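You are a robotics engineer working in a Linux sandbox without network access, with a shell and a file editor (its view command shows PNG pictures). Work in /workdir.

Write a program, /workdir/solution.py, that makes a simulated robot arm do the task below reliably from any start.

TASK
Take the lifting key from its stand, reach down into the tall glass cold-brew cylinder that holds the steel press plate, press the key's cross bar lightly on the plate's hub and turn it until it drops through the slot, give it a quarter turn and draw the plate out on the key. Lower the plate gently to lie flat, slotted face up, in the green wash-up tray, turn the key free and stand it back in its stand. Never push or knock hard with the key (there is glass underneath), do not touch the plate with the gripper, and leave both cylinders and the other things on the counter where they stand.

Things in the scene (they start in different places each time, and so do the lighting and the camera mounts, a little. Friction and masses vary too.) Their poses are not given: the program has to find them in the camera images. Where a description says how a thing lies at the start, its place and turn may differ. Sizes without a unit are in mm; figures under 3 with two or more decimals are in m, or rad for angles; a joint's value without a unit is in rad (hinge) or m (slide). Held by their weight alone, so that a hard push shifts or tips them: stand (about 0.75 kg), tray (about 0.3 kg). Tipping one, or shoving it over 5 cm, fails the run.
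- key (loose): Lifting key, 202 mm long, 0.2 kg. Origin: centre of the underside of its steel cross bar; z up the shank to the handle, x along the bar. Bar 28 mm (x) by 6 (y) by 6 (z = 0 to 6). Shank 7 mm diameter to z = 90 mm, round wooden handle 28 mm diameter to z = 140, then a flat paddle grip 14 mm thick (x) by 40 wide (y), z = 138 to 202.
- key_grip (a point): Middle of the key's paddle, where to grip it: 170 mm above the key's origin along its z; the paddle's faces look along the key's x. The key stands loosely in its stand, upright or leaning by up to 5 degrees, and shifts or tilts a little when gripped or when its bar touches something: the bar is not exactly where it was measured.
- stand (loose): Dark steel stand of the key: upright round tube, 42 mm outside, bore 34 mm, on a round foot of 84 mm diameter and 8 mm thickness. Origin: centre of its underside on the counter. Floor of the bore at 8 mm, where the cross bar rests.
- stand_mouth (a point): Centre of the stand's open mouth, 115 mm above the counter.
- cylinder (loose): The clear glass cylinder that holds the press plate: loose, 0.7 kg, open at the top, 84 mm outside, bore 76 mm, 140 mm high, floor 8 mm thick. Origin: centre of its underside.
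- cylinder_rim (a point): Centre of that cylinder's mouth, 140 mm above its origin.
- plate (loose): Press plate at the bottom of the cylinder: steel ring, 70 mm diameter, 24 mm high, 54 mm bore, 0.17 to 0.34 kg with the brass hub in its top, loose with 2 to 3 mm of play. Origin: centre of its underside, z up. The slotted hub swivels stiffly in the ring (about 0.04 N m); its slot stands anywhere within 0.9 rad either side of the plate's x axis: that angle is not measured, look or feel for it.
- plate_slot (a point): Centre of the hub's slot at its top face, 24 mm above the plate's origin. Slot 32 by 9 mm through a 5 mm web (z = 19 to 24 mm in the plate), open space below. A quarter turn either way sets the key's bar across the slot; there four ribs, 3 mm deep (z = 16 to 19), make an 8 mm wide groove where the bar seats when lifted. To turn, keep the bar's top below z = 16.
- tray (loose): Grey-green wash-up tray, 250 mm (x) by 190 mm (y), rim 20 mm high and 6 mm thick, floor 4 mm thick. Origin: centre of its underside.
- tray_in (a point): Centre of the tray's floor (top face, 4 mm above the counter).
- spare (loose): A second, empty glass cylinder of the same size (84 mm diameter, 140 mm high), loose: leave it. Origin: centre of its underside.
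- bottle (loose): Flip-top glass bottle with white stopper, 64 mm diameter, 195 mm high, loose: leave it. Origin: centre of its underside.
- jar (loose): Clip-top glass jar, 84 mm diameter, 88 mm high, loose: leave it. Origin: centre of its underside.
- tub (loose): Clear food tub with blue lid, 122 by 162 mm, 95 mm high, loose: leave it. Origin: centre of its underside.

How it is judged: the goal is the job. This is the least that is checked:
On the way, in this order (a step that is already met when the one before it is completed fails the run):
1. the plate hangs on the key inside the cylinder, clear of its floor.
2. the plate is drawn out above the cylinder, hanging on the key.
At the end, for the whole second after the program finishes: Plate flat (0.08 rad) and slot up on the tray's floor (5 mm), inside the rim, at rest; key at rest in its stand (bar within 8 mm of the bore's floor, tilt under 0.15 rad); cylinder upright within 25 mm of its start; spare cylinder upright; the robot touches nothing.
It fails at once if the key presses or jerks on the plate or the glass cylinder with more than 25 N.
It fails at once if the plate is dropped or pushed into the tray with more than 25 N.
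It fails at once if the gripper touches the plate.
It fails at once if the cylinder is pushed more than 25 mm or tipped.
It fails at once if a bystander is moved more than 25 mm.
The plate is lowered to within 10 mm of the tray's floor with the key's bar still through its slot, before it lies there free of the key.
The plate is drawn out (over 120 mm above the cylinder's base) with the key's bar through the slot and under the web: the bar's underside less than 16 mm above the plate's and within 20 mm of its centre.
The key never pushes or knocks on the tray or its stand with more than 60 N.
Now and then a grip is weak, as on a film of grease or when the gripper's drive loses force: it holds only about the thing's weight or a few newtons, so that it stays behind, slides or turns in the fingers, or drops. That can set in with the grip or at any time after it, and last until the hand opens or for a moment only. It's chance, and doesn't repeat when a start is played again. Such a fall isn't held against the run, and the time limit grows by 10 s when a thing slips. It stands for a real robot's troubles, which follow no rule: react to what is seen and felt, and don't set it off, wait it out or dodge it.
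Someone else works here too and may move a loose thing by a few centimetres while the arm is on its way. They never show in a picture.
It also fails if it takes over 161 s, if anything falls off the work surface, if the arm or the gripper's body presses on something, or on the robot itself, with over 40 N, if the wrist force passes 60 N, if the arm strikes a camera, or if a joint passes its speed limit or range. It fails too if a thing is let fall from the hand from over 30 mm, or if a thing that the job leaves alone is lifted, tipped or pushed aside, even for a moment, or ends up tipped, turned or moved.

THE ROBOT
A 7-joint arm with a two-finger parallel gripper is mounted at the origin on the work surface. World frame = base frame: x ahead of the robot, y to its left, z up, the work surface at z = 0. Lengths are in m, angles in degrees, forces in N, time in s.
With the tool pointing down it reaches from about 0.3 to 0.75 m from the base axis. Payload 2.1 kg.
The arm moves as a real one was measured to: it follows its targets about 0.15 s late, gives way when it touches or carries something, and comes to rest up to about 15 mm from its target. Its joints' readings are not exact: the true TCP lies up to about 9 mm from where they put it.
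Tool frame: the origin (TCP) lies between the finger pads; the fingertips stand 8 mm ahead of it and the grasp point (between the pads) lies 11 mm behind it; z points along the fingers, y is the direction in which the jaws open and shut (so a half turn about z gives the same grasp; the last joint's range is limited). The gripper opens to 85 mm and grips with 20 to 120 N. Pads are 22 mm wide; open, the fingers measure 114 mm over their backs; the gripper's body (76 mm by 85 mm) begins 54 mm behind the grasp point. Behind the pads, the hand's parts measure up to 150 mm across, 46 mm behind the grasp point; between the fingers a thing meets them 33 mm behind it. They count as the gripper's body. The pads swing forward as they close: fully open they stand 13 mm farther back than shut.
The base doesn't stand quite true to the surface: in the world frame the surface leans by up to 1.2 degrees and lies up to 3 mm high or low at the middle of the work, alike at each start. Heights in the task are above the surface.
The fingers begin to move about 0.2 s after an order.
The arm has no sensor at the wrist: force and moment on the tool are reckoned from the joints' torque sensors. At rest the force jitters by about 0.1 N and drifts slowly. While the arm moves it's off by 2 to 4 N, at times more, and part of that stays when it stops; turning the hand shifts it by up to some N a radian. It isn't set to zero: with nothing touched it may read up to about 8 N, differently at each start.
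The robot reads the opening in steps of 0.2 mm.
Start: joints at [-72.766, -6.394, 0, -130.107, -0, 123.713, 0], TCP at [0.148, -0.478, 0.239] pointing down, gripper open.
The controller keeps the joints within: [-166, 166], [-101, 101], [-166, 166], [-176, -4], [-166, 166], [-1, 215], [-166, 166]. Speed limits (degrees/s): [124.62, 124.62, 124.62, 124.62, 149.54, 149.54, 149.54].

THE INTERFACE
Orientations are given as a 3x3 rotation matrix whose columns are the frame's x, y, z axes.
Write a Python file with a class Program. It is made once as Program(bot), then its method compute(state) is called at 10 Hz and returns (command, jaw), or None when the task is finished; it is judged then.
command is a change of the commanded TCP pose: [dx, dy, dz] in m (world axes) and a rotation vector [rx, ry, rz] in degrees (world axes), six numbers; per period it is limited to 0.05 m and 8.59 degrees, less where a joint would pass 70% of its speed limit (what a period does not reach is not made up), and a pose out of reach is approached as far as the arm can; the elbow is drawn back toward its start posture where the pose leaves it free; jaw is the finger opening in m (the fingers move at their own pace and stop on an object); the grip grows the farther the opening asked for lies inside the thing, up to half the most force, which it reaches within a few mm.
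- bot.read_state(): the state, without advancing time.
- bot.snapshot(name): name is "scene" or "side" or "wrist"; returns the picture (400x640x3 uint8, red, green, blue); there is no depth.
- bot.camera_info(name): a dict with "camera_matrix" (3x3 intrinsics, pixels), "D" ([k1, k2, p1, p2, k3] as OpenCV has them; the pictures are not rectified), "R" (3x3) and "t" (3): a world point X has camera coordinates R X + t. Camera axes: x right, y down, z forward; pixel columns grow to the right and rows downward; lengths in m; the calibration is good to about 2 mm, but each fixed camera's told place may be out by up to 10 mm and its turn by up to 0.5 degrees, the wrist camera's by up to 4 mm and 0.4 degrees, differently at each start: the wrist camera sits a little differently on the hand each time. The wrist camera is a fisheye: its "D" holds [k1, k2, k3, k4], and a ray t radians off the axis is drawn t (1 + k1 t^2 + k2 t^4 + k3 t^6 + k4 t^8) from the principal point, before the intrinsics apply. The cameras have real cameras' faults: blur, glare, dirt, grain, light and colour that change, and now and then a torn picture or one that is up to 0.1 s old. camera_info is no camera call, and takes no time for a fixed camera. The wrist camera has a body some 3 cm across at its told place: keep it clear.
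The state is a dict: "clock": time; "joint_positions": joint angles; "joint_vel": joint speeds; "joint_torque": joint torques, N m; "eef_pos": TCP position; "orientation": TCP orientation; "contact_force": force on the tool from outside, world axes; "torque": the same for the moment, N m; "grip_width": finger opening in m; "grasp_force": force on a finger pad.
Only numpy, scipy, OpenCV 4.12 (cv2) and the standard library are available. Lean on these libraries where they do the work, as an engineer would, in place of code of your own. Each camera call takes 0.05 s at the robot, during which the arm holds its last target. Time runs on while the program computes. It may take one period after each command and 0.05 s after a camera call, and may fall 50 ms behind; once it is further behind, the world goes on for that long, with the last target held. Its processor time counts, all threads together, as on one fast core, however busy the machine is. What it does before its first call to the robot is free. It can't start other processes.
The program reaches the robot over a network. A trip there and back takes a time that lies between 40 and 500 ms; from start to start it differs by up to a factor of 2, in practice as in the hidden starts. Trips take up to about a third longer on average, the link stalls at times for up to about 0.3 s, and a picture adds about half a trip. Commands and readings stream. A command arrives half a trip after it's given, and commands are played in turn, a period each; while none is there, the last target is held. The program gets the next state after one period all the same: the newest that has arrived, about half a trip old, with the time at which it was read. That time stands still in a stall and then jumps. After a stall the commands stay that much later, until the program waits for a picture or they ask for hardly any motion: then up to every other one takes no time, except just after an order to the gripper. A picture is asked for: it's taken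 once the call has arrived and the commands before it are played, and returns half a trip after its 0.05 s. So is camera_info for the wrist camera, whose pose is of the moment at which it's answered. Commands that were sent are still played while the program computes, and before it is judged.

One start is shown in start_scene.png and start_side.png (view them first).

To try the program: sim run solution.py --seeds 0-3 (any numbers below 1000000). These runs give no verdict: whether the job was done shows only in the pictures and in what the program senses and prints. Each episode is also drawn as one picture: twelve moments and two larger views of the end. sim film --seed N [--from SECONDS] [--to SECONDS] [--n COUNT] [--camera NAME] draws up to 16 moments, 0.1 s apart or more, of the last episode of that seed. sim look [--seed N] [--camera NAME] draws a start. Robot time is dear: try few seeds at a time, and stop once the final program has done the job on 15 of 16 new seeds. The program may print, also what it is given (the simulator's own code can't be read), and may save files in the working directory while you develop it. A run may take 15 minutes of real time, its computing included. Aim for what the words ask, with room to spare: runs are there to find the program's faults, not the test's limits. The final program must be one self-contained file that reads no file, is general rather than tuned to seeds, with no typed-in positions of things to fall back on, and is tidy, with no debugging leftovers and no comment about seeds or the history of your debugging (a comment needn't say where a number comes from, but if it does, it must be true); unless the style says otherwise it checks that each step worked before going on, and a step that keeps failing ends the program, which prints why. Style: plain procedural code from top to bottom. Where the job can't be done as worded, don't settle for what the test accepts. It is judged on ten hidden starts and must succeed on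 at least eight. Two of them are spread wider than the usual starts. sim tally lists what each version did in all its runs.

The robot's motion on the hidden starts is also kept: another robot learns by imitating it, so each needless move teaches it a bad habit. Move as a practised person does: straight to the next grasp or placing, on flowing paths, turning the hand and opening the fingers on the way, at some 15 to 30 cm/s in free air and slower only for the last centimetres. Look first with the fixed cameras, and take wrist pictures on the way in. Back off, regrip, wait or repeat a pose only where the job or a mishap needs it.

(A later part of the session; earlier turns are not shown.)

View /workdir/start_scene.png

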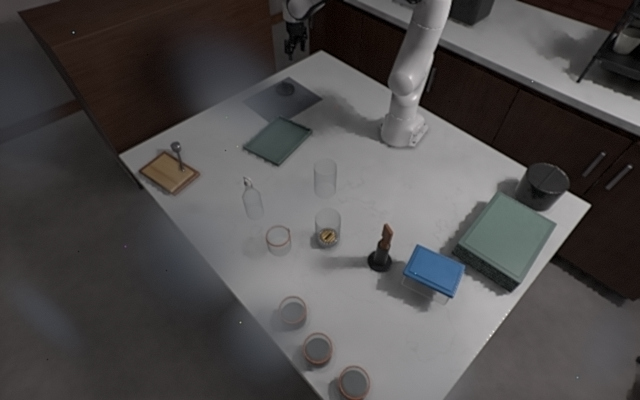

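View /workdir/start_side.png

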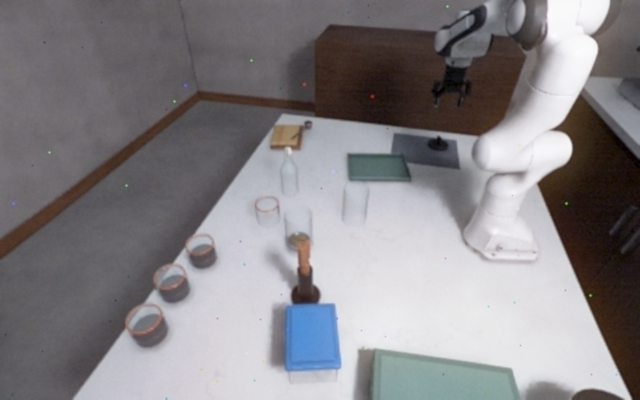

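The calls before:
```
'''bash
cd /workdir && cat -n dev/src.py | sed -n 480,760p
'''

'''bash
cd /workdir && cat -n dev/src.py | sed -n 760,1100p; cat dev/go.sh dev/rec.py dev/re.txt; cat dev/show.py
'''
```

```text
   480	    lean = arm.key[4] - np.clip(arm.key[4], -0.025, 0.025)
   481	    return HAND @ matrix(pose(arm.key, arm.key[2], 0, (lean, 0)))
   482	
   483	
   484	def where(arm):
   485	    return pose_of(tool(arm.state) @ steered(arm), arm.aim[3])
   486	
   487	
   488	def jacobian_and_stiffness(state):
   489	    T, axes, origins = np.eye(4), [], []
   490	    for (a, d, alpha), q in zip(LINKS, state["joint_positions"]):
   491	        T = T @ matrix([a, 0, 0, 0, np.radians(alpha), 0]) @ matrix([0, 0, d, np.radians(q), 0, 0])
   492	        axes.append(T[:3, 2])
   493	        origins.append(T[:3, 3])
   494	    J = np.vstack([np.cross(axes, state["eef_pos"] - np.array(origins)).T, np.transpose(axes)])
   495	    return J, J.T @ TOOL_STIFFNESS @ J + JOINT_STIFFNESS
   496	
   497	
   498	def send(arm, change):
   499	    arm.past.append((arm.aim[:4], arm.trim))
   500	    arm.state = yield np.r_[change[:3], np.degrees(TILT_ERROR.T @ change[3:])], arm.jaw
   501	    if arm.holding and arm.state["grip_width"] < 0.009:
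   502	        arm.holding = False
   503	        raise Mishap("the key has left the fingers")
   504	    arm.weak |= arm.holding and arm.state["grasp_force"] < 15
   505	
   506	
   507	def update_trim(arm, axes):
   508	    """Feedback in slow moves: compare the measured pose with what was aimed at a network trip ago."""
   509	    lag = round(arm.trip * 10) + 4
   510	    fresh, arm.heard = arm.state["clock"] > arm.heard, arm.state["clock"]
   511	    if fresh and len(arm.past) > lag:
   512	        aims, trims = np.array(arm.past[-lag - 4:]).transpose(1, 0, 2)
   513	        here, then = where(arm)[:4], aims[-lag - 1:-lag + 1]
   514	        behind = np.clip(here, then.min(axis=0), then.max(axis=0)) - here
   515	        slow = (np.ptp(aims[:-lag + 2], axis=0) < [0.004, 0.004, 0.008, 0.06]) & axes
   516	        arm.trim = np.clip(arm.trim + 0.35 * slow * (trims[-lag] + behind - arm.trim), -TRIM_LIMIT, TRIM_LIMIT)
   517	
   518	
   519	def step(arm, aim, free=False):
   520	    """Command one period's move, leading the aim by what friction and load will hold the arm back.
   521	
   522	    The height is under feedback only if the key is free of contact."""
   523	    update_trim(arm, [True, True, free, True])
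   524	    J, K = jacobian_and_stiffness(arm.state)
   525	    back = np.linalg.inv(steered(arm))
   526	    travel = np.linalg.pinv(J) @ twist(matrix(aim) @ back, matrix(arm.aim) @ back)
   527	    arm.drag = np.clip(arm.drag + travel / 0.0007, -1, 1)
   528	    change = twist(matrix(aim + np.r_[arm.trim, 0, 0]) @ back, arm.sent) + J @ np.linalg.solve(K, arm.load + FRICTION * arm.drag)
   529	    change /= max(1, np.linalg.norm(change[:3]) / 0.045, np.linalg.norm(change[3:]) / 0.14)
   530	    arm.sent[:3, 3] += change[:3]
   531	    arm.sent[:3, :3] = Rot.from_rotvec(change[3:]).as_matrix() @ arm.sent[:3, :3]
   532	    arm.aim = aim
   533	    yield from send(arm, change)
   534	
   535	
   536	def hold(arm, periods):
   537	    for _ in range(periods):
   538	        yield from send(arm, np.zeros(6))
   539	
   540	
   541	def glide(arm, *legs, blend=0.03, guard=12.0, free=False):
   542	    """Follow legs of (pose, speed) in one flowing move. A push or pull of more than guard ends it."""
   543	    scale = np.array([1, 1, 1, 0.2, 0.2, 0.2])
   544	    corners = np.array([arm.aim] + [p for p, _ in legs]) * scale
   545	    run = np.r_[0, np.cumsum(np.linalg.norm(np.diff(corners, axis=0), axis=1) + 1e-6)]
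   546	    at = np.linspace(0, run[-1], 300)
   547	    window = np.minimum(blend, np.minimum(at, run[-1] - at))[:, None] * np.linspace(-1, 1, 15)
   548	    path = np.column_stack([np.interp(at[:, None] + window, run, c).mean(axis=1) for c in corners.T]) / scale
   549	    limit = np.array([speed for _, speed in legs])[np.maximum(np.searchsorted(run, at) - 1, 0)]
   550	    limit[[0, -1]] = 0
   551	    speed = np.sqrt((limit ** 2 + 2 * 0.45 * np.abs(at[:, None] - at)).min(axis=1))
   552	    time = np.r_[0, np.cumsum(2 * np.diff(at) / (speed[1:] + speed[:-1]))]
   553	    low, high = sorted([arm.calm, arm.state["contact_force"][2]])
   554	    for t in np.linspace(0, time[-1], max(3, int(np.ceil(time[-1] * 10))) + 1)[1:]:
   555	        yield from step(arm, np.array([np.interp(t, time, c) for c in path.T]), free)
   556	        if not low - guard < arm.state["contact_force"][2] < high + guard:
   557	            yield from give_way(arm)
   558	            raise Mishap("something is in the way")
   559	
   560	
   561	def give_way(arm):
   562	    """Take the aim back to where the arm was held up."""
   563	    stopped = where(arm)
   564	    for aim in np.linspace(arm.aim, stopped, 3)[1:]:
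   565	        yield from step(arm, aim)
   566	    yield from settle(arm)
   567	
   568	
   569	def settle(arm, played=False):
   570	    """Wait until the commands are played and the arm has come to rest."""
   571	    ready = arm.state["clock"] + (0 if played else arm.trip + 0.25)
   572	    for _ in range(25):
   573	        before = arm.state
   574	        yield from hold(arm, 1)
   575	        span = arm.state["clock"] - before["clock"]
   576	        moved = np.linalg.norm(twist(tool(arm.state) @ HAND, tool(before) @ HAND) * [1, 1, 1, 0.1, 0.1, 0.1])
   577	        if arm.state["clock"] >= ready and moved < 0.004 * span:
   578	            return
   579	
   580	
   581	def anchor(arm):
   582	    """At rest and free of contact, make the measured pose the start of the next move."""
   583	    J, K = jacobian_and_stiffness(arm.state)
   584	    arm.aim, arm.trim, arm.past = where(arm), np.zeros(4), []
   585	    arm.load = K @ np.linalg.pinv(J) @ twist(arm.sent, tool(arm.state)) - FRICTION * arm.drag
   586	
   587	
   588	def add_weight(arm, newtons):
   589	    arm.load = arm.load + newtons * jacobian_and_stiffness(arm.state)[0][2]
   590	
   591	
   592	def wait_for(arm, done, seconds, free=False):
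   593	    """Stay at the aim, under feedback, until done(measured pose) holds. Returns whether it did."""
   594	    for _ in range(round(10 * (seconds + arm.trip))):
   595	        if done(where(arm)):
   596	            return True
   597	        yield from step(arm, arm.aim, free)
   598	    return False
   599	
   600	
   601	def home_in(arm, direction, tolerance):
   602	    """Wait until the bar has come to the aim's height and yaw, and to within tolerance along a level direction."""
   603	    def there(here):
   604	        miss = np.abs(here - arm.aim)
   605	        return abs((here - arm.aim)[:2] @ direction) < tolerance and miss[2] < 0.001 + tolerance and miss[3] < 0.025
   606	
   607	    yield from wait_for(arm, there, 2.5, free=True)
   608	
   609	
   610	def feel_down(arm, target, speed, via=(), unloading=0.0):
   611	    """Go down to target, and on in small steps, until the bar rests on something. Returns its height.
   612	
   613	    unloading is a weight that leaves the key on the way and is not to be taken for the touch."""
   614	    for _ in range(6):
   615	        yield from glide(arm, *via, (target, speed), blend=0.005)
   616	        yield from settle(arm)
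   617	        note(arm, "feel", where(arm) - arm.aim, arm.state["contact_force"][2] - arm.calm)
   618	        held_up, push = where(arm)[2] - arm.aim[2], arm.state["contact_force"][2] - arm.calm
   619	        if held_up > 0.0025 + 0.0012 * unloading or (held_up > 0.0015 and push > 3.5 + unloading):
   620	            return where(arm)[2]
   621	        target, via = target - [0, 0, 0.004, 0, 0, 0], ()
   622	    raise Mishap("the bar finds nothing to rest on")
   623	
   624	
   625	def open_hand(arm, width):
   626	    arm.holding, arm.weak, arm.jaw = False, False, width
   627	    for _ in range(25):
   628	        if arm.state["grip_width"] > 0.028:
   629	            break
   630	        yield from hold(arm, 1)
   631	    arm.key = np.zeros(6)
   632	    anchor(arm)
   633	
   634	
   635	def close_hand(arm, key):
   636	    """Grip the key, which stands at the given pose."""
   637	    arm.jaw = 0.0
   638	    for _ in range(22):
   639	        yield from hold(arm, 1)
   640	        if arm.state["grasp_force"] > 30 or arm.state["grip_width"] < 0.009:
   641	            break
   642	    note(arm, "grip", where(arm) - key, arm.state["grip_width"], arm.state["grasp_force"])
   643	    if not (0.009 < arm.state["grip_width"] < 0.018 and arm.state["grasp_force"] > 30):
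   644	        raise Mishap("no firm grip on the paddle")
   645	    arm.key, arm.holding, arm.measured = pose([0, 0], key[2] - where(arm)[2]), True, False
   646	    anchor(arm)
   647	
   648	
   649	def picture(arm):
   650	    yield from hold(arm, 3)
   651	    image = arm.bot.snapshot("wrist")
   652	    arm.state = arm.bot.read_state()
   653	    hand = tool(arm.state) @ HAND
   654	    world = arm.mount @ np.linalg.inv(hand)
   655	    view = develop(image, dict(arm.lens, R=world[:3, :3], t=world[:3, 3]),
   656	                   level_grid(np.r_[hand[:2, 3] - 0.08 * hand[:2, 1], 0], 0.2, 0.01))
   657	    view.hand, view.hand_cam = hand, dict(arm.lens, R=arm.mount[:3, :3], t=arm.mount[:3, 3])
   658	    return view
   659	
   660	
   661	def measure_key(arm, view, with_bar):
   662	    """Bring the key's pose in the hand up to date; a key that has moved there marks the grip as weak."""
   663	    if arm.measured and see_key_unmoved(view, arm.key):
   664	        return True
   665	    key, match = see_key_in_hand(view, arm.key, with_bar, [0], np.arange(-12, 13) / 1000)
   666	    note(arm, "in hand", key, match)
   667	    moved = np.linalg.norm(place(0.09 * UP, key) - place(0.09 * UP, arm.key))
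   668	    if arm.measured and moved < 0.0025 and match > 0.5:
   669	        return True
   670	    if match < 0.72 or moved > 0.009:
   671	        slid = see_key_in_hand(view, arm.key, with_bar, np.arange(-36, 13, 6) / 1000, np.arange(-30, 31, 2) / 1000)
   672	        note(arm, "slid?", *slid)
   673	        if slid[1] > match + 0.08:
   674	            key, match = slid
   675	            arm.weak = True
   676	    if match < 0.55:
   677	        return False
   678	    arm.weak |= arm.measured
   679	    arm.key, arm.measured = key, True
   680	    return True
   681	
   682	
   683	def look(arm, what, see, *args, bar_shows=True):
   684	    """Take wrist pictures until see(view, *args) finds its thing. Returns the view and what was found."""
   685	    for _ in range(3):
   686	        view = yield from picture(arm)
   687	        if arm.holding and not measure_key(arm, view, bar_shows):
   688	            continue
   689	        key = pose_of(view.hand @ matrix(arm.key), 0)
   690	        view.covers = [(GRIPPER, pose_of(view.hand, 0))]
   691	        view.covers += [(part, key) for part in [SHANK, HANDLE] + [BAR] * bar_shows if arm.holding]
   692	        *found, seen = see(view, *args)
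   693	        note(arm, what, *found, seen, "err", where(arm) - arm.aim)
   694	        if seen:
   695	            arm.state = arm.bot.read_state()
   696	            return view, *found
   697	    raise Unseen(f"cannot make out {what}")
   698	
   699	
   700	def resume(arm):
   701	    """After a picture taken free of contact, get ready to move on."""
   702	    yield from settle(arm, played=True)
   703	    anchor(arm)
   704	    arm.calm = arm.state["contact_force"][2]
   705	
   706	
   707	def easy_yaw(xy):
   708	    """The yaw at which the last joint is in the middle of its range."""
   709	    return np.arctan2(xy[1], xy[0]) - QUARTER
   710	
   711	
   712	def within_turn(yaw, xy, room):
   713	    return np.clip(yaw, easy_yaw(xy) - room, easy_yaw(xy) + room)
   714	
   715	
   716	def carry_pose(xy, yaw):
   717	    """At carrying height, or as high as the arm reaches there."""
   718	    rise = np.sqrt(max(0.705 ** 2 - (np.hypot(*xy[:2]) - 0.088) ** 2, 0.07))
   719	    return pose(xy, min(CARRY_HEIGHT, rise - 0.106), yaw)
   720	
   721	
   722	# ---------------------------------------------------------------- the job
   723	
   724	def survey(bot):
   725	    for _ in range(3):
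   726	        site, scores = see_site(fixed_views(bot))
   727	        if np.all(scores > [0.25, 0.08, 0.3]):
   728	            site.key_at, site.searches, site.way = "stand", 0, 1
   729	            site.through = site.hooked = site.washed = False
   730	            return site
   731	    raise Failed("the fixed cameras do not show the stand, the plate and the tray")
   732	
   733	
   734	def take_key_from_stand(arm, site):
   735	    yaw = nearest(site.key_yaw, easy_yaw(site.stand))
   736	    if distance(arm.aim, site.stand) > 0.1:
   737	        middle = (arm.aim + pose(site.stand, 0.15, yaw)) / 2
   738	        middle[:2] *= max(1, 0.42 / np.hypot(*middle[:2]))
   739	        yield from glide(arm, (middle, FAST), (pose(site.stand, 0.075, yaw), FAST), blend=0.25)
   740	    else:
   741	        yield from glide(arm, (pose(arm.aim, 0.075, arm.aim[3]), 0.2), (pose(site.stand, 0.075, yaw), 0.2), blend=0.01)
   742	    _, site.stand, key = yield from look(arm, "the key in its stand", see_key_in_stand, site.stand)
   743	    yield from resume(arm)
   744	    site.hub[4:] = site.stand[4:]
   745	    site.key_yaw = key[3] = nearest(key[3], arm.aim[3])
   746	    yield from glide(arm, (above(key, 0.055, key[3]), 0.15), (above(key, 0.0015, key[3]), 0.1), blend=0.012)
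   747	    yield from close_hand(arm, key)
   748	
   749	
   750	def take_key_from_plate(arm, site):
   751	    """Pick up a key that slipped out of the fingers and was left on the plate."""
   752	    yaw = within_turn(arm.aim[3], site.hub, 1.6)
   753	    over = pose(site.hub[:2] + 0.03 * along(yaw + QUARTER), 0.11, yaw)
   754	    yield from glide(arm, (pose(arm.aim, max(arm.aim[2], 0.11), arm.aim[3]), 0.2), (over, FAST), blend=0.02)
   755	    _, site.hub, key = yield from look(arm, "the key on the plate", see_key_on_plate, site.hub)
   756	    yield from resume(arm)
   757	    if np.hypot(*key[4:]) > 0.9:
   758	        raise Failed("the key has fallen over")
   759	    key[3] = nearest(key[3], easy_yaw(key) + 0.3 * np.sign(yaw - easy_yaw(key)))
   760	    yield from glide(arm, (above(key, 0.08, key[3]), 0.2), (above(key, 0.0015, key[3]), 0.08), blend=0.015)
```

```text
   760	    yield from glide(arm, (above(key, 0.08, key[3]), 0.2), (above(key, 0.0015, key[3]), 0.08), blend=0.015)
   761	    yield from close_hand(arm, key)
   762	    site.through = key[2] < site.hub[2] - HUB_TOP / 2
   763	    site.way = np.sign(easy_yaw(key) - key[3])
   764	    yield from glide(arm, (pose(site.hub, key[2] + (0.003 if site.through else 0.02), key[3], site.hub[4:]), 0.05))
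   765	
   766	
   767	def take_key(arm, site):
   768	    """Take the key from where it was last; if it is not there, the next try looks in the other place."""
   769	    if site.hooked and distance(where(arm), site.tray) < 0.1:
   770	        site.hub[:2], site.hub[2], site.washed = where(arm)[:2], site.hub[2] - BORE_FLOOR + TRAY_FLOOR, True
   771	    site.hooked = False
   772	    yield from open_hand(arm, OPEN)
   773	    try:
   774	        yield from (take_key_from_stand if site.key_at == "stand" else take_key_from_plate)(arm, site)
   775	    except Unseen:
   776	        site.key_at, site.searches = "plate" if site.key_at == "stand" else "stand", site.searches + 1
   777	        if site.searches > 2:
   778	            raise Failed("the key stands neither in its stand nor on the plate")
   779	        raise
   780	
   781	
   782	def way_up(arm, site):
   783	    """Legs that take the key straight up, out of whatever it is in, to carrying height."""
   784	    yaw = arm.aim[3]
   785	    legs = []
   786	    if distance(arm.aim, site.stand) < 0.025 and arm.aim[2] < MOUTH:
   787	        legs = [(above(site.stand, height, yaw), speed) for height, speed in ((0.05, 0.1), (0.135, 0.2)) if height > arm.aim[2]]
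   788	    elif arm.aim[2] < 0.15:
   789	        legs = [(pose(above(arm.aim, 0.1 - arm.aim[2], yaw), 0.16, yaw, arm.aim[4:]), 0.18)]
   790	    return legs + [(carry_pose(legs[-1][0] if legs else arm.aim, yaw), FAST)]
   791	
   792	
   793	def go_to_cylinder(arm, site):
   794	    """Stop above the rim, a little to one side so that the bar shows against a plain background."""
   795	    yaw = within_turn(arm.aim[3], site.hub, 2.2)
   796	    over = site.hub[:2] + 0.012 * along(yaw + QUARTER)
   797	    yield from glide(arm, *way_up(arm, site), (pose(over, 0.195, yaw, site.hub[4:]), FAST), blend=0.05)
   798	    site.key_at = "plate"
   799	    try:
   800	        _, site.hub = yield from look(arm, "the hub", see_hub, site.hub, 0.08, 0.01, QUARTER)
   801	    except Unseen:
   802	        site.hubs = np.roll(site.hubs, -1, axis=0)
   803	        site.hub[:2] = site.hubs[0]
   804	        raise
   805	    # The pads centre the key, so what is seen of an offset across them is the camera's own.
   806	    site.hub[:2] -= arm.key[0] * along(yaw)
   807	    arm.mount = arm.mount @ matrix(pose([arm.key[0], 0], 0))
   808	    arm.key[0] = 0
   809	    yield from resume(arm)
   810	
   811	
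   812	def plan_turns(arm, site):
   813	    """The slot's yaw and the way to turn that need the least turning and keep the last joint in range."""
   814	    def effort(option):
   815	        slot, way = option
   816	        first, last = slot - ASKEW * way, slot + QUARTER * way
   817	        easy = easy_yaw(site.hub)
   818	        return abs(first - arm.aim[3]) + 0.3 * abs(last - easy) + 10 * (max(abs(first - easy), abs(last - easy)) > 2.2)
   819	
   820	    return min([(nearest(site.hub[3], arm.aim[3]) + k * np.pi, way) for k in (-1, 0, 1) for way in (-1, 1)], key=effort)
   821	
   822	
   823	def insert_key(arm, site):
   824	    """Set the bar on the hub, askew to the slot, and turn it under light pressure until it drops."""
   825	    site.hub[3], site.way = plan_turns(arm, site)
   826	    askew = site.hub[3] - ASKEW * site.way
   827	    yield from glide(arm, (above(site.hub, 0.125, arm.aim[3] + (askew - arm.aim[3]) / 4), 0.2),
   828	                     (above(site.hub, 0.03, askew), 0.2), blend=0.02)
   829	    view, hub = yield from look(arm, "the hub", see_hub, site.hub, 0.04, 0.003)
   830	    yield from resume(arm)
   831	    lean = arm.aim[4:]
   832	    if distance(hub, arm.aim) > 0.01:
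   833	        yield from glide(arm, (above(hub, 0.02, askew), 0.08))
   834	    top = yield from feel_down(arm, pose(hub, hub[2] - 0.002, askew, lean), 0.035)
   835	    if abs(top - hub[2] - 0.002) > 0.007:
   836	        raise Mishap("the bar does not rest at the hub's height")
   837	    site.hub, _ = see_hub(view, pose(hub, top, hub[3], hub[4:]), 0.01)
   838	    depth = min(arm.aim[2], top - 0.0045)
   839	    for beside, past in ((0, 0), (0, 0.05), (0.001, -0.05), (-0.001, 0.05)):
   840	        hub = site.hub
   841	        yield from glide(arm, (pose(hub[:2] + beside * along(hub[3] + QUARTER), depth, hub[3] + past * site.way, lean), 0.07))
   842	        site.through = yield from wait_for(arm, lambda here: here[2] < top - 0.0018, 1.5)
   843	        note(arm, "dropped", site.through, where(arm) - arm.aim, arm.state["contact_force"][2] - arm.calm)
   844	        if site.through:
   845	            return
   846	        before = arm.key
   847	        _, site.hub = yield from look(arm, "the hub", see_hub, hub, 0.01)
   848	        if arm.key is not before:
   849	            anchor(arm)
   850	            raise Mishap("the key has shifted in the fingers")
   851	    raise Mishap("the bar does not drop through the slot")
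   852	
   853	
   854	def turn_under_web(arm, site, yaw):
   855	    """Turn the bar just clear of the floor below the web, then look where the hub has got to."""
   856	    hub, lean = site.hub, arm.aim[4:]
   857	    floor = hub[2] - HUB_TOP
   858	    yield from glide(arm, (pose(hub, floor + 0.002, arm.aim[3], lean), 0.04), (pose(hub, floor + 0.004, yaw, lean), 0.22),
   859	                     blend=0.002, free=True)
   860	    _, site.hub = yield from look(arm, "the slot", see_hub, hub, 0.03, 0.0001, QUARTER, bar_shows=False)
   861	    yield from resume(arm)
   862	    note(arm, "miss along/across", (site.hub - arm.aim)[:2] @ along(site.hub[3]) * 1000, (site.hub - arm.aim)[:2] @ along(site.hub[3] + QUARTER) * 1000, np.degrees(site.hub - arm.aim)[3])
   863	
   864	
   865	def next_yaw(arm, site, yaw):
   866	    """The yaw, give or take half turns, that comes next in the way of turning and that the last joint can reach."""
   867	    yaw = nearest(yaw, arm.aim[3] + 0.5 * site.way)
   868	    return nearest(yaw, easy_yaw(site.hub)) if abs(yaw - easy_yaw(site.hub)) > 2.5 else yaw
   869	
   870	
   871	def regrip(arm, site):
   872	    """Stand the key in the slot, where it cannot fall, and take a fresh grip."""
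   873	    print("The grip is weak: taking a fresh one.")
   874	    hub = site.hub
   875	    floor = hub[2] - HUB_TOP
   876	    yield from glide(arm, (pose(hub, floor + 0.005, arm.aim[3], hub[4:]), 0.04))
   877	    site.way = np.sign(easy_yaw(hub) - arm.aim[3])
   878	    yaw = next_yaw(arm, site, hub[3])
   879	    yield from glide(arm, (pose(hub, floor + 0.004, yaw, hub[4:]), 0.22))
   880	    floor = yield from feel_down(arm, pose(hub, floor - 0.003, yaw, hub[4:]), 0.03)
   881	    key = where(arm)
   882	    site.hub[2] = floor + HUB_TOP
   883	    yield from open_hand(arm, 0.045)
   884	    yield from glide(arm, (above(key, 0.0015, key[3]), 0.08))
   885	    yield from close_hand(arm, key)
   886	    site.way = np.sign(easy_yaw(hub) - arm.aim[3])
   887	
   888	
   889	def see_plate_lifted(view, hub, bar):
   890	    """The hub's pose after a lift of the bar, at whatever height it is between resting and hanging."""
   891	    resting, seen = see_hub(view, hub, 0.03, 0.01)
   892	    if seen and abs(resting[2] - hub[2]) < 0.01:
   893	        return "resting", resting, True
   894	    hanging, seen = see_hub(view, np.r_[place(HANG * UP, bar), hub[3], bar[4:]], 0.03)
   895	    return "seated" if seen and abs((hanging - above(bar, HANG, 0))[:2] @ along(hub[3])) < 0.0022 else "askew", hanging, True
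   896	
   897	
   898	def look_at_lift(arm, site, bar_shows):
   899	    _, state, hub = yield from look(arm, "the plate", lambda view: see_plate_lifted(view, site.hub, where(arm)), bar_shows=bar_shows)
   900	    return state, hub
   901	
   902	
   903	def hook_plate(arm, site):
   904	    """Give the key a quarter turn and raise the bar into the groove until the plate hangs on it."""
   905	    bias = 0.0
   906	    for _ in range(5):
   907	        if arm.weak:
   908	            yield from regrip(arm, site)
   909	        yield from turn_under_web(arm, site, next_yaw(arm, site, site.hub[3] + QUARTER))
   910	        if arm.weak:
   911	            continue
   912	        hub, lean = site.hub, arm.aim[4:]
   913	        floor, yaw = hub[2] - HUB_TOP, nearest(hub[3] + QUARTER, arm.aim[3])
   914	        spot = place(-0.008 * UP, hub)[:2] + bias * along(hub[3])
   915	        yield from glide(arm, (pose(spot, floor + 0.0065, yaw, lean), 0.02), (pose(spot, floor + 0.0085, yaw, lean), 0.006),
   916	                         blend=0.001, free=True)
   917	        yield from home_in(arm, along(hub[3]), 0.0004)
   918	        note(arm, "homed", where(arm) - arm.aim)
   919	        yield from glide(arm, (pose(spot, floor + 0.0135, yaw, lean), 0.007), (pose(spot, floor + 0.035, yaw, lean), 0.05), blend=0.001)
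   920	        state, lifted = yield from look_at_lift(arm, site, False)
   921	        note(arm, "in key frame", np.r_[(np.linalg.inv(matrix(where(arm))) @ matrix(lifted))[:3, 3], 0, 0, 0])
   922	        if state == "seated" and not arm.weak:
   923	            site.hooked = True
   924	            yield from resume(arm)
   925	            return
   926	        if arm.weak:
   927	            anchor(arm)
   928	        elif state == "resting":
   929	            site.through = False
   930	            raise Mishap("the bar has come out of the slot")
   931	        else:
   932	            # A plate that rides on the ribs slides away to the side on which its groove lies.
   933	            bias += 0.0006 * np.sign((lifted - where(arm))[:2] @ along(hub[3]))
   934	    raise Failed("the bar does not seat in the groove")
   935	
   936	
   937	def lay_plate(arm, site):
   938	    """Draw the plate out, carry it to the tray and lower it until the bar feels the tray's floor."""
   939	    counter = site.hub[2] - HUB_TOP - BORE_FLOOR
   940	    yaw = within_turn(arm.aim[3], site.tray, 1.6)
   941	    yield from glide(arm, *way_up(arm, site), (carry_pose(site.tray, yaw), FAST),
   942	                     (pose(site.tray, counter + 0.065, yaw, site.hub[4:]), FAST), blend=0.045)
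   943	    view, site.tray = yield from look(arm, "the tray", see_tray, pose(site.tray, counter, site.tray[3]), bar_shows=False)
   944	    hanging, _ = see_hub(view, above(where(arm), HANG, yaw + QUARTER), 0.03)
   945	    note(arm, "hanging", hanging - where(arm))
   946	    yield from resume(arm)
   947	    spot = arm.aim if distance(arm.aim, site.tray) < 0.012 else site.tray
   948	    floor, lean = (site.tray[2] + counter) / 2 + TRAY_FLOOR, arm.aim[4:]
   949	    yield from feel_down(arm, pose(spot, floor - 0.007, yaw, lean), 0.035, [(pose(spot, floor + 0.035, yaw, lean), 0.12)],
   950	                         max(PLATE_WEIGHT))
   951	    add_weight(arm, -np.mean(PLATE_WEIGHT))
   952	    site.hub = np.r_[where(arm)[:3] + HUB_TOP * UP, hanging[3], site.hub[4:]]
   953	    site.hooked, site.washed = False, True
   954	
   955	
   956	def free_key(arm, site):
   957	    """Turn the bar back into line with the slot and lift it out."""
   958	    site.way = np.sign(easy_yaw(site.hub) - arm.aim[3])
   959	    for _ in range(4):
   960	        if arm.weak:
   961	            yield from regrip(arm, site)
   962	        yield from turn_under_web(arm, site, next_yaw(arm, site, site.hub[3]))
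   963	        if arm.weak:
   964	            continue
   965	        hub, lean = site.hub, arm.aim[4:]
   966	        floor, yaw = hub[2] - HUB_TOP, nearest(hub[3], arm.aim[3])
   967	        yield from glide(arm, (pose(hub, floor + 0.006, yaw, lean), 0.025), (pose(hub, floor + 0.009, yaw, lean), 0.01),
   968	                         blend=0.001, free=True)
   969	        yield from home_in(arm, along(hub[3]), 0.001)
   970	        note(arm, "homed", where(arm) - arm.aim)
   971	        yield from glide(arm, (pose(hub, floor + 0.016, yaw, lean), 0.015), (pose(hub, floor + 0.04, yaw, lean), 0.06), blend=0.001)
   972	        state, left = yield from look_at_lift(arm, site, True)
   973	        if arm.weak:
   974	            anchor(arm)
   975	        if state == "resting" and where(arm)[2] > hub[2]:
   976	            site.through = False
   977	            if distance(left, site.tray) > 0.06:
   978	                raise Failed("the plate does not lie within the tray")
   979	            yield from resume(arm)
   980	            return
   981	    raise Failed("the bar does not come free of the plate")
   982	
   983	
   984	def return_key(arm, site):
   985	    """The bar goes in pointing away from the base: the arm holds its course best in that direction."""
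   986	    yaw = nearest(easy_yaw(site.stand) + QUARTER, within_turn(arm.aim[3], site.stand, 3))
   987	    aside = 0.02 * along(yaw + QUARTER)
   988	    over = pose(site.stand[:2] + aside, site.stand[2] + 0.17, yaw, site.stand[4:])
   989	    legs = way_up(arm, site)
   990	    if distance(arm.aim, site.stand) > 0.05:
   991	        legs.append((carry_pose(over, yaw), FAST))
   992	    else:
   993	        legs.pop()
   994	    yield from glide(arm, *legs, (over, FAST), blend=0.06)
   995	    site.key_at, site.key_yaw = "stand", yaw
   996	    _, stand = yield from look(arm, "the stand", see_empty_stand, site.stand)
   997	    yield from resume(arm)
   998	    mouth, lean = place(MOUTH * UP, stand), arm.aim[4:]
   999	    site.stand = stand = above(np.r_[mouth, 0, (stand[4:] + site.stand[4:]) / 2], -MOUTH, 0)
  1000	    yield from glide(arm, (pose(mouth, mouth[2] + 0.03, yaw, lean), 0.12), (pose(mouth, mouth[2] - 0.009, yaw, lean), 0.04), blend=0.01)
  1001	    inside = yield from wait_for(arm, lambda here: here[2] < mouth[2] - 0.004, 0.8)
  1002	    note(arm, "mouth", inside, where(arm) - arm.aim, arm.state["contact_force"][2] - arm.calm)
  1003	    if not inside:
  1004	        raise Mishap("the bar has met the stand's rim")
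  1005	    # The key never hangs quite along the bore: centre the handle, as far as the bar has room.
  1006	    axis = (tool(arm.state) @ HAND @ matrix(arm.key))[:3, 2]
  1007	    sideways = np.array([along(yaw), along(yaw + QUARTER)])
  1008	    shift = np.clip(sideways @ (matrix(stand)[:2, 2] - axis[:2]) * 0.09, [-0.0015, -0.004], [0.0015, 0.004]) @ sideways
  1009	    spots = [np.r_[place((BORE_FLOOR + height) * UP, stand) + np.r_[shift, 0], yaw, lean] for height in (0.03, -0.002)]
  1010	    yield from glide(arm, (spots[0], 0.1), (spots[1], 0.03), blend=0.005, guard=8)
  1011	    down = yield from wait_for(arm, lambda here: here[2] < stand[2] + BORE_FLOOR + 0.005, 0.8)
  1012	    note(arm, "floor", down, where(arm) - arm.aim, arm.state["contact_force"][2] - arm.calm)
  1013	    if not down:
  1014	        raise Mishap("the handle has met the stand's rim")
  1015	    yield from open_hand(arm, 0.06)
  1016	    yield from glide(arm, (above(arm.aim, 0.07, yaw), 0.2))
  1017	    yield from look(arm, "the key in its stand", see_key_in_stand, stand)
  1018	
  1019	
  1020	def job(bot):
  1021	    arm = start_arm(bot)
  1022	    try:
  1023	        site = survey(bot)
  1024	        for _ in range(7):
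  1025	            try:
  1026	                if not arm.holding:
  1027	                    yield from take_key(arm, site)
  1028	                if not site.washed:
  1029	                    if not site.through:
  1030	                        yield from go_to_cylinder(arm, site)
  1031	                        yield from insert_key(arm, site)
  1032	                    if not site.hooked:
  1033	                        yield from hook_plate(arm, site)
  1034	                    yield from lay_plate(arm, site)
  1035	                if site.through:
  1036	                    yield from free_key(arm, site)
  1037	                yield from return_key(arm, site)
  1038	                print("Done.")
  1039	                return
  1040	            except Mishap as mishap:
  1041	                last = mishap
  1042	                print(f"At {arm.state['clock']:.1f} s: {mishap}.")
  1043	                yield from settle(arm)
  1044	        raise Failed(f"too many mishaps, the last: {last}")
  1045	    except Failed as reason:
  1046	        print(f"Stopped: {reason}.")
  1047	
  1048	
  1049	class Program:
  1050	    def __init__(self, bot):
  1051	        self.steps = job(bot)
  1052	        self.begun = False
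  1053	
  1054	    def compute(self, state):
  1055	        begun, self.begun = self.begun, True
  1056	        try:
  1057	            return self.steps.send(state if begun else None)
  1058	        except StopIteration:
  1059	            return None
cd /workdir; grep -v '^ *note(' dev/src.py > solution.py; cat dev/src.py dev/rec.py $2 > dev/traced.py; sim run dev/traced.py --seeds $1 | grep -v 'drawn, pic' | tee -a dev/runs.log

import pickle as _pk, os as _os, traceback as _tb
class _Bot:
    def __init__(s,b): s.b=b;s.pics=[];s.n=0
    def read_state(s): return s.b.read_state()
    def camera_info(s,n):
        i=s.b.camera_info(n);s.pics.append(('info',n,i,s.b.read_state(),s.n));return i
    def snapshot(s,n):
        im=s.b.snapshot(n);s.pics.append(('pic',n,im,s.b.read_state(),s.n));return im
_P=Program
_calls=[]
def _spy(name):
    f=globals()[name]
    def g(*a,**k):
        import copy
        v=a[0];m={} if isinstance(v,list) else {x:copy.deepcopy(y) for x,y in vars(v).items() if not(isinstance(y,np.ndarray) and y.size>1000)}
        a0=copy.deepcopy(a[1:]);_last[:]=[];r=f(*a,**k);_calls.append((name,len(_arm[0].bot.pics)-1,m,a0,copy.deepcopy(r),list(_last)));return r
    globals()[name]=g
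for _n in [n for n in list(globals()) if n.startswith('see_') and n!='see_plate_lifted']: _spy(_n)
_last=[];_fit=fit
def fit(cam,model,*a):
    x,sh=_fit(cam,model,*a);_last[:]=[cam,[(p,q,None,c) for p,q,_,c in model(x)],sh];return x,sh
_sa=start_arm
_arm=[]
def start_arm(bot):
    a=_sa(bot);_arm.append(a);return a
class Program:
    def __init__(s,bot):
        np.set_printoptions(precision=2,suppress=True,linewidth=200)
        s.b=_Bot(bot);s.p=_P(s.b);s.log=[];s.f='/workdir/data/r_%d.pkl'%_os.getpid();print(s.f)
    def save(s): _pk.dump((s.log,s.b.pics,_calls),open(s.f,'wb'))
    def compute(s,st):
        try: r=s.p.compute(st)
        except Exception: print(_tb.format_exc());r=None
        if _arm:
            a=_arm[0];s.log.append((st,r,a.aim.copy(),a.key.copy(),a.sent.copy()));s.b.n=len(s.log)
        if r is None or len(s.log)%20==0 and abs(st['contact_force'][2])>20: s.save()
        return r

def note(arm, *what):
    print("%.1f" % arm.state["clock"], *[(w * 1000).round(1) if isinstance(w, np.ndarray) and len(w) == 6 else round(float(w),3) if isinstance(w,(float,np.floating)) else w for w in what])
def views(f):
    log,pics,calls=pickle.load(open(f'/workdir/data/r_{f}.pkl','rb'))
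    for name,k,m,a,r,last in calls:
        if not m: continue
        hand=m['hand'];v=develop(pics[k][2],m['cam'],level_grid(np.r_[hand[:2, 3] - 0.08 * hand[:2, 1], 0], 0.2, 0.01))
        for x in ('hand','hand_cam','covers'): setattr(v,x,m[x])
        v.raw=pics[k][2];v.t=pics[k][3]['clock']
        yield name,v,a,r
import pickle,sys;sys.path.insert(0,'/workdir')
from solution import *
def draw(img,cam,items,S=3,H=48):
    ps=[outline(cam,p,q,cov)[1] for p,q,_,cov in items];a=np.vstack(ps)
    c=((a.min(0)+a.max(0))/2).astype(int);h=int(min(199,max(H,np.ptp(a,axis=0).max()/2+6)));s=S*H/h
    x0,y0=np.clip(c-h,0,[640-2*h,400-2*h]);im=img[y0:y0+2*h,x0:x0+2*h].astype(np.float32)
    im=(im*200/np.percentile(im,92)).clip(0,255).astype(np.uint8)
    im=cv2.resize(im[...,::-1],(2*H*S,)*2,interpolation=cv2.INTER_CUBIC)
    for p in a: cv2.circle(im,tuple(np.round((p-[x0,y0]+.5)*s-.5).astype(int)),1,(0,255,0),-1)
    return im
def mosaic(L,n,f='/workdir/pics/x.png'):
    L=L+[L[0]*0]*(-len(L)%n)
    cv2.imwrite(f,np.vstack([np.hstack(L[i:i+n]) for i in range(0,len(L),n)]))
if __name__=='__main__':
    L=[];only=sys.argv[1]
    for f in sys.argv[2:]:
        log,pics,calls=pickle.load(open(f'/workdir/data/r_{f}.pkl','rb'))
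        for name,k,m,a,r,last in calls:
            if last and (only=='all' or any(o in name for o in only.split(','))):
                im=draw(pics[k][2],last[0],last[1]);cv2.putText(im,'%s %s %.1f'%(f,name[4:],pics[k][3]['clock']),(2,14),0,.45,(0,0,255),1)
                cv2.putText(im,str(last[2].round(2)),(2,282),0,.45,(0,255,255),1);L.append(im)
    mosaic(L,7)
```

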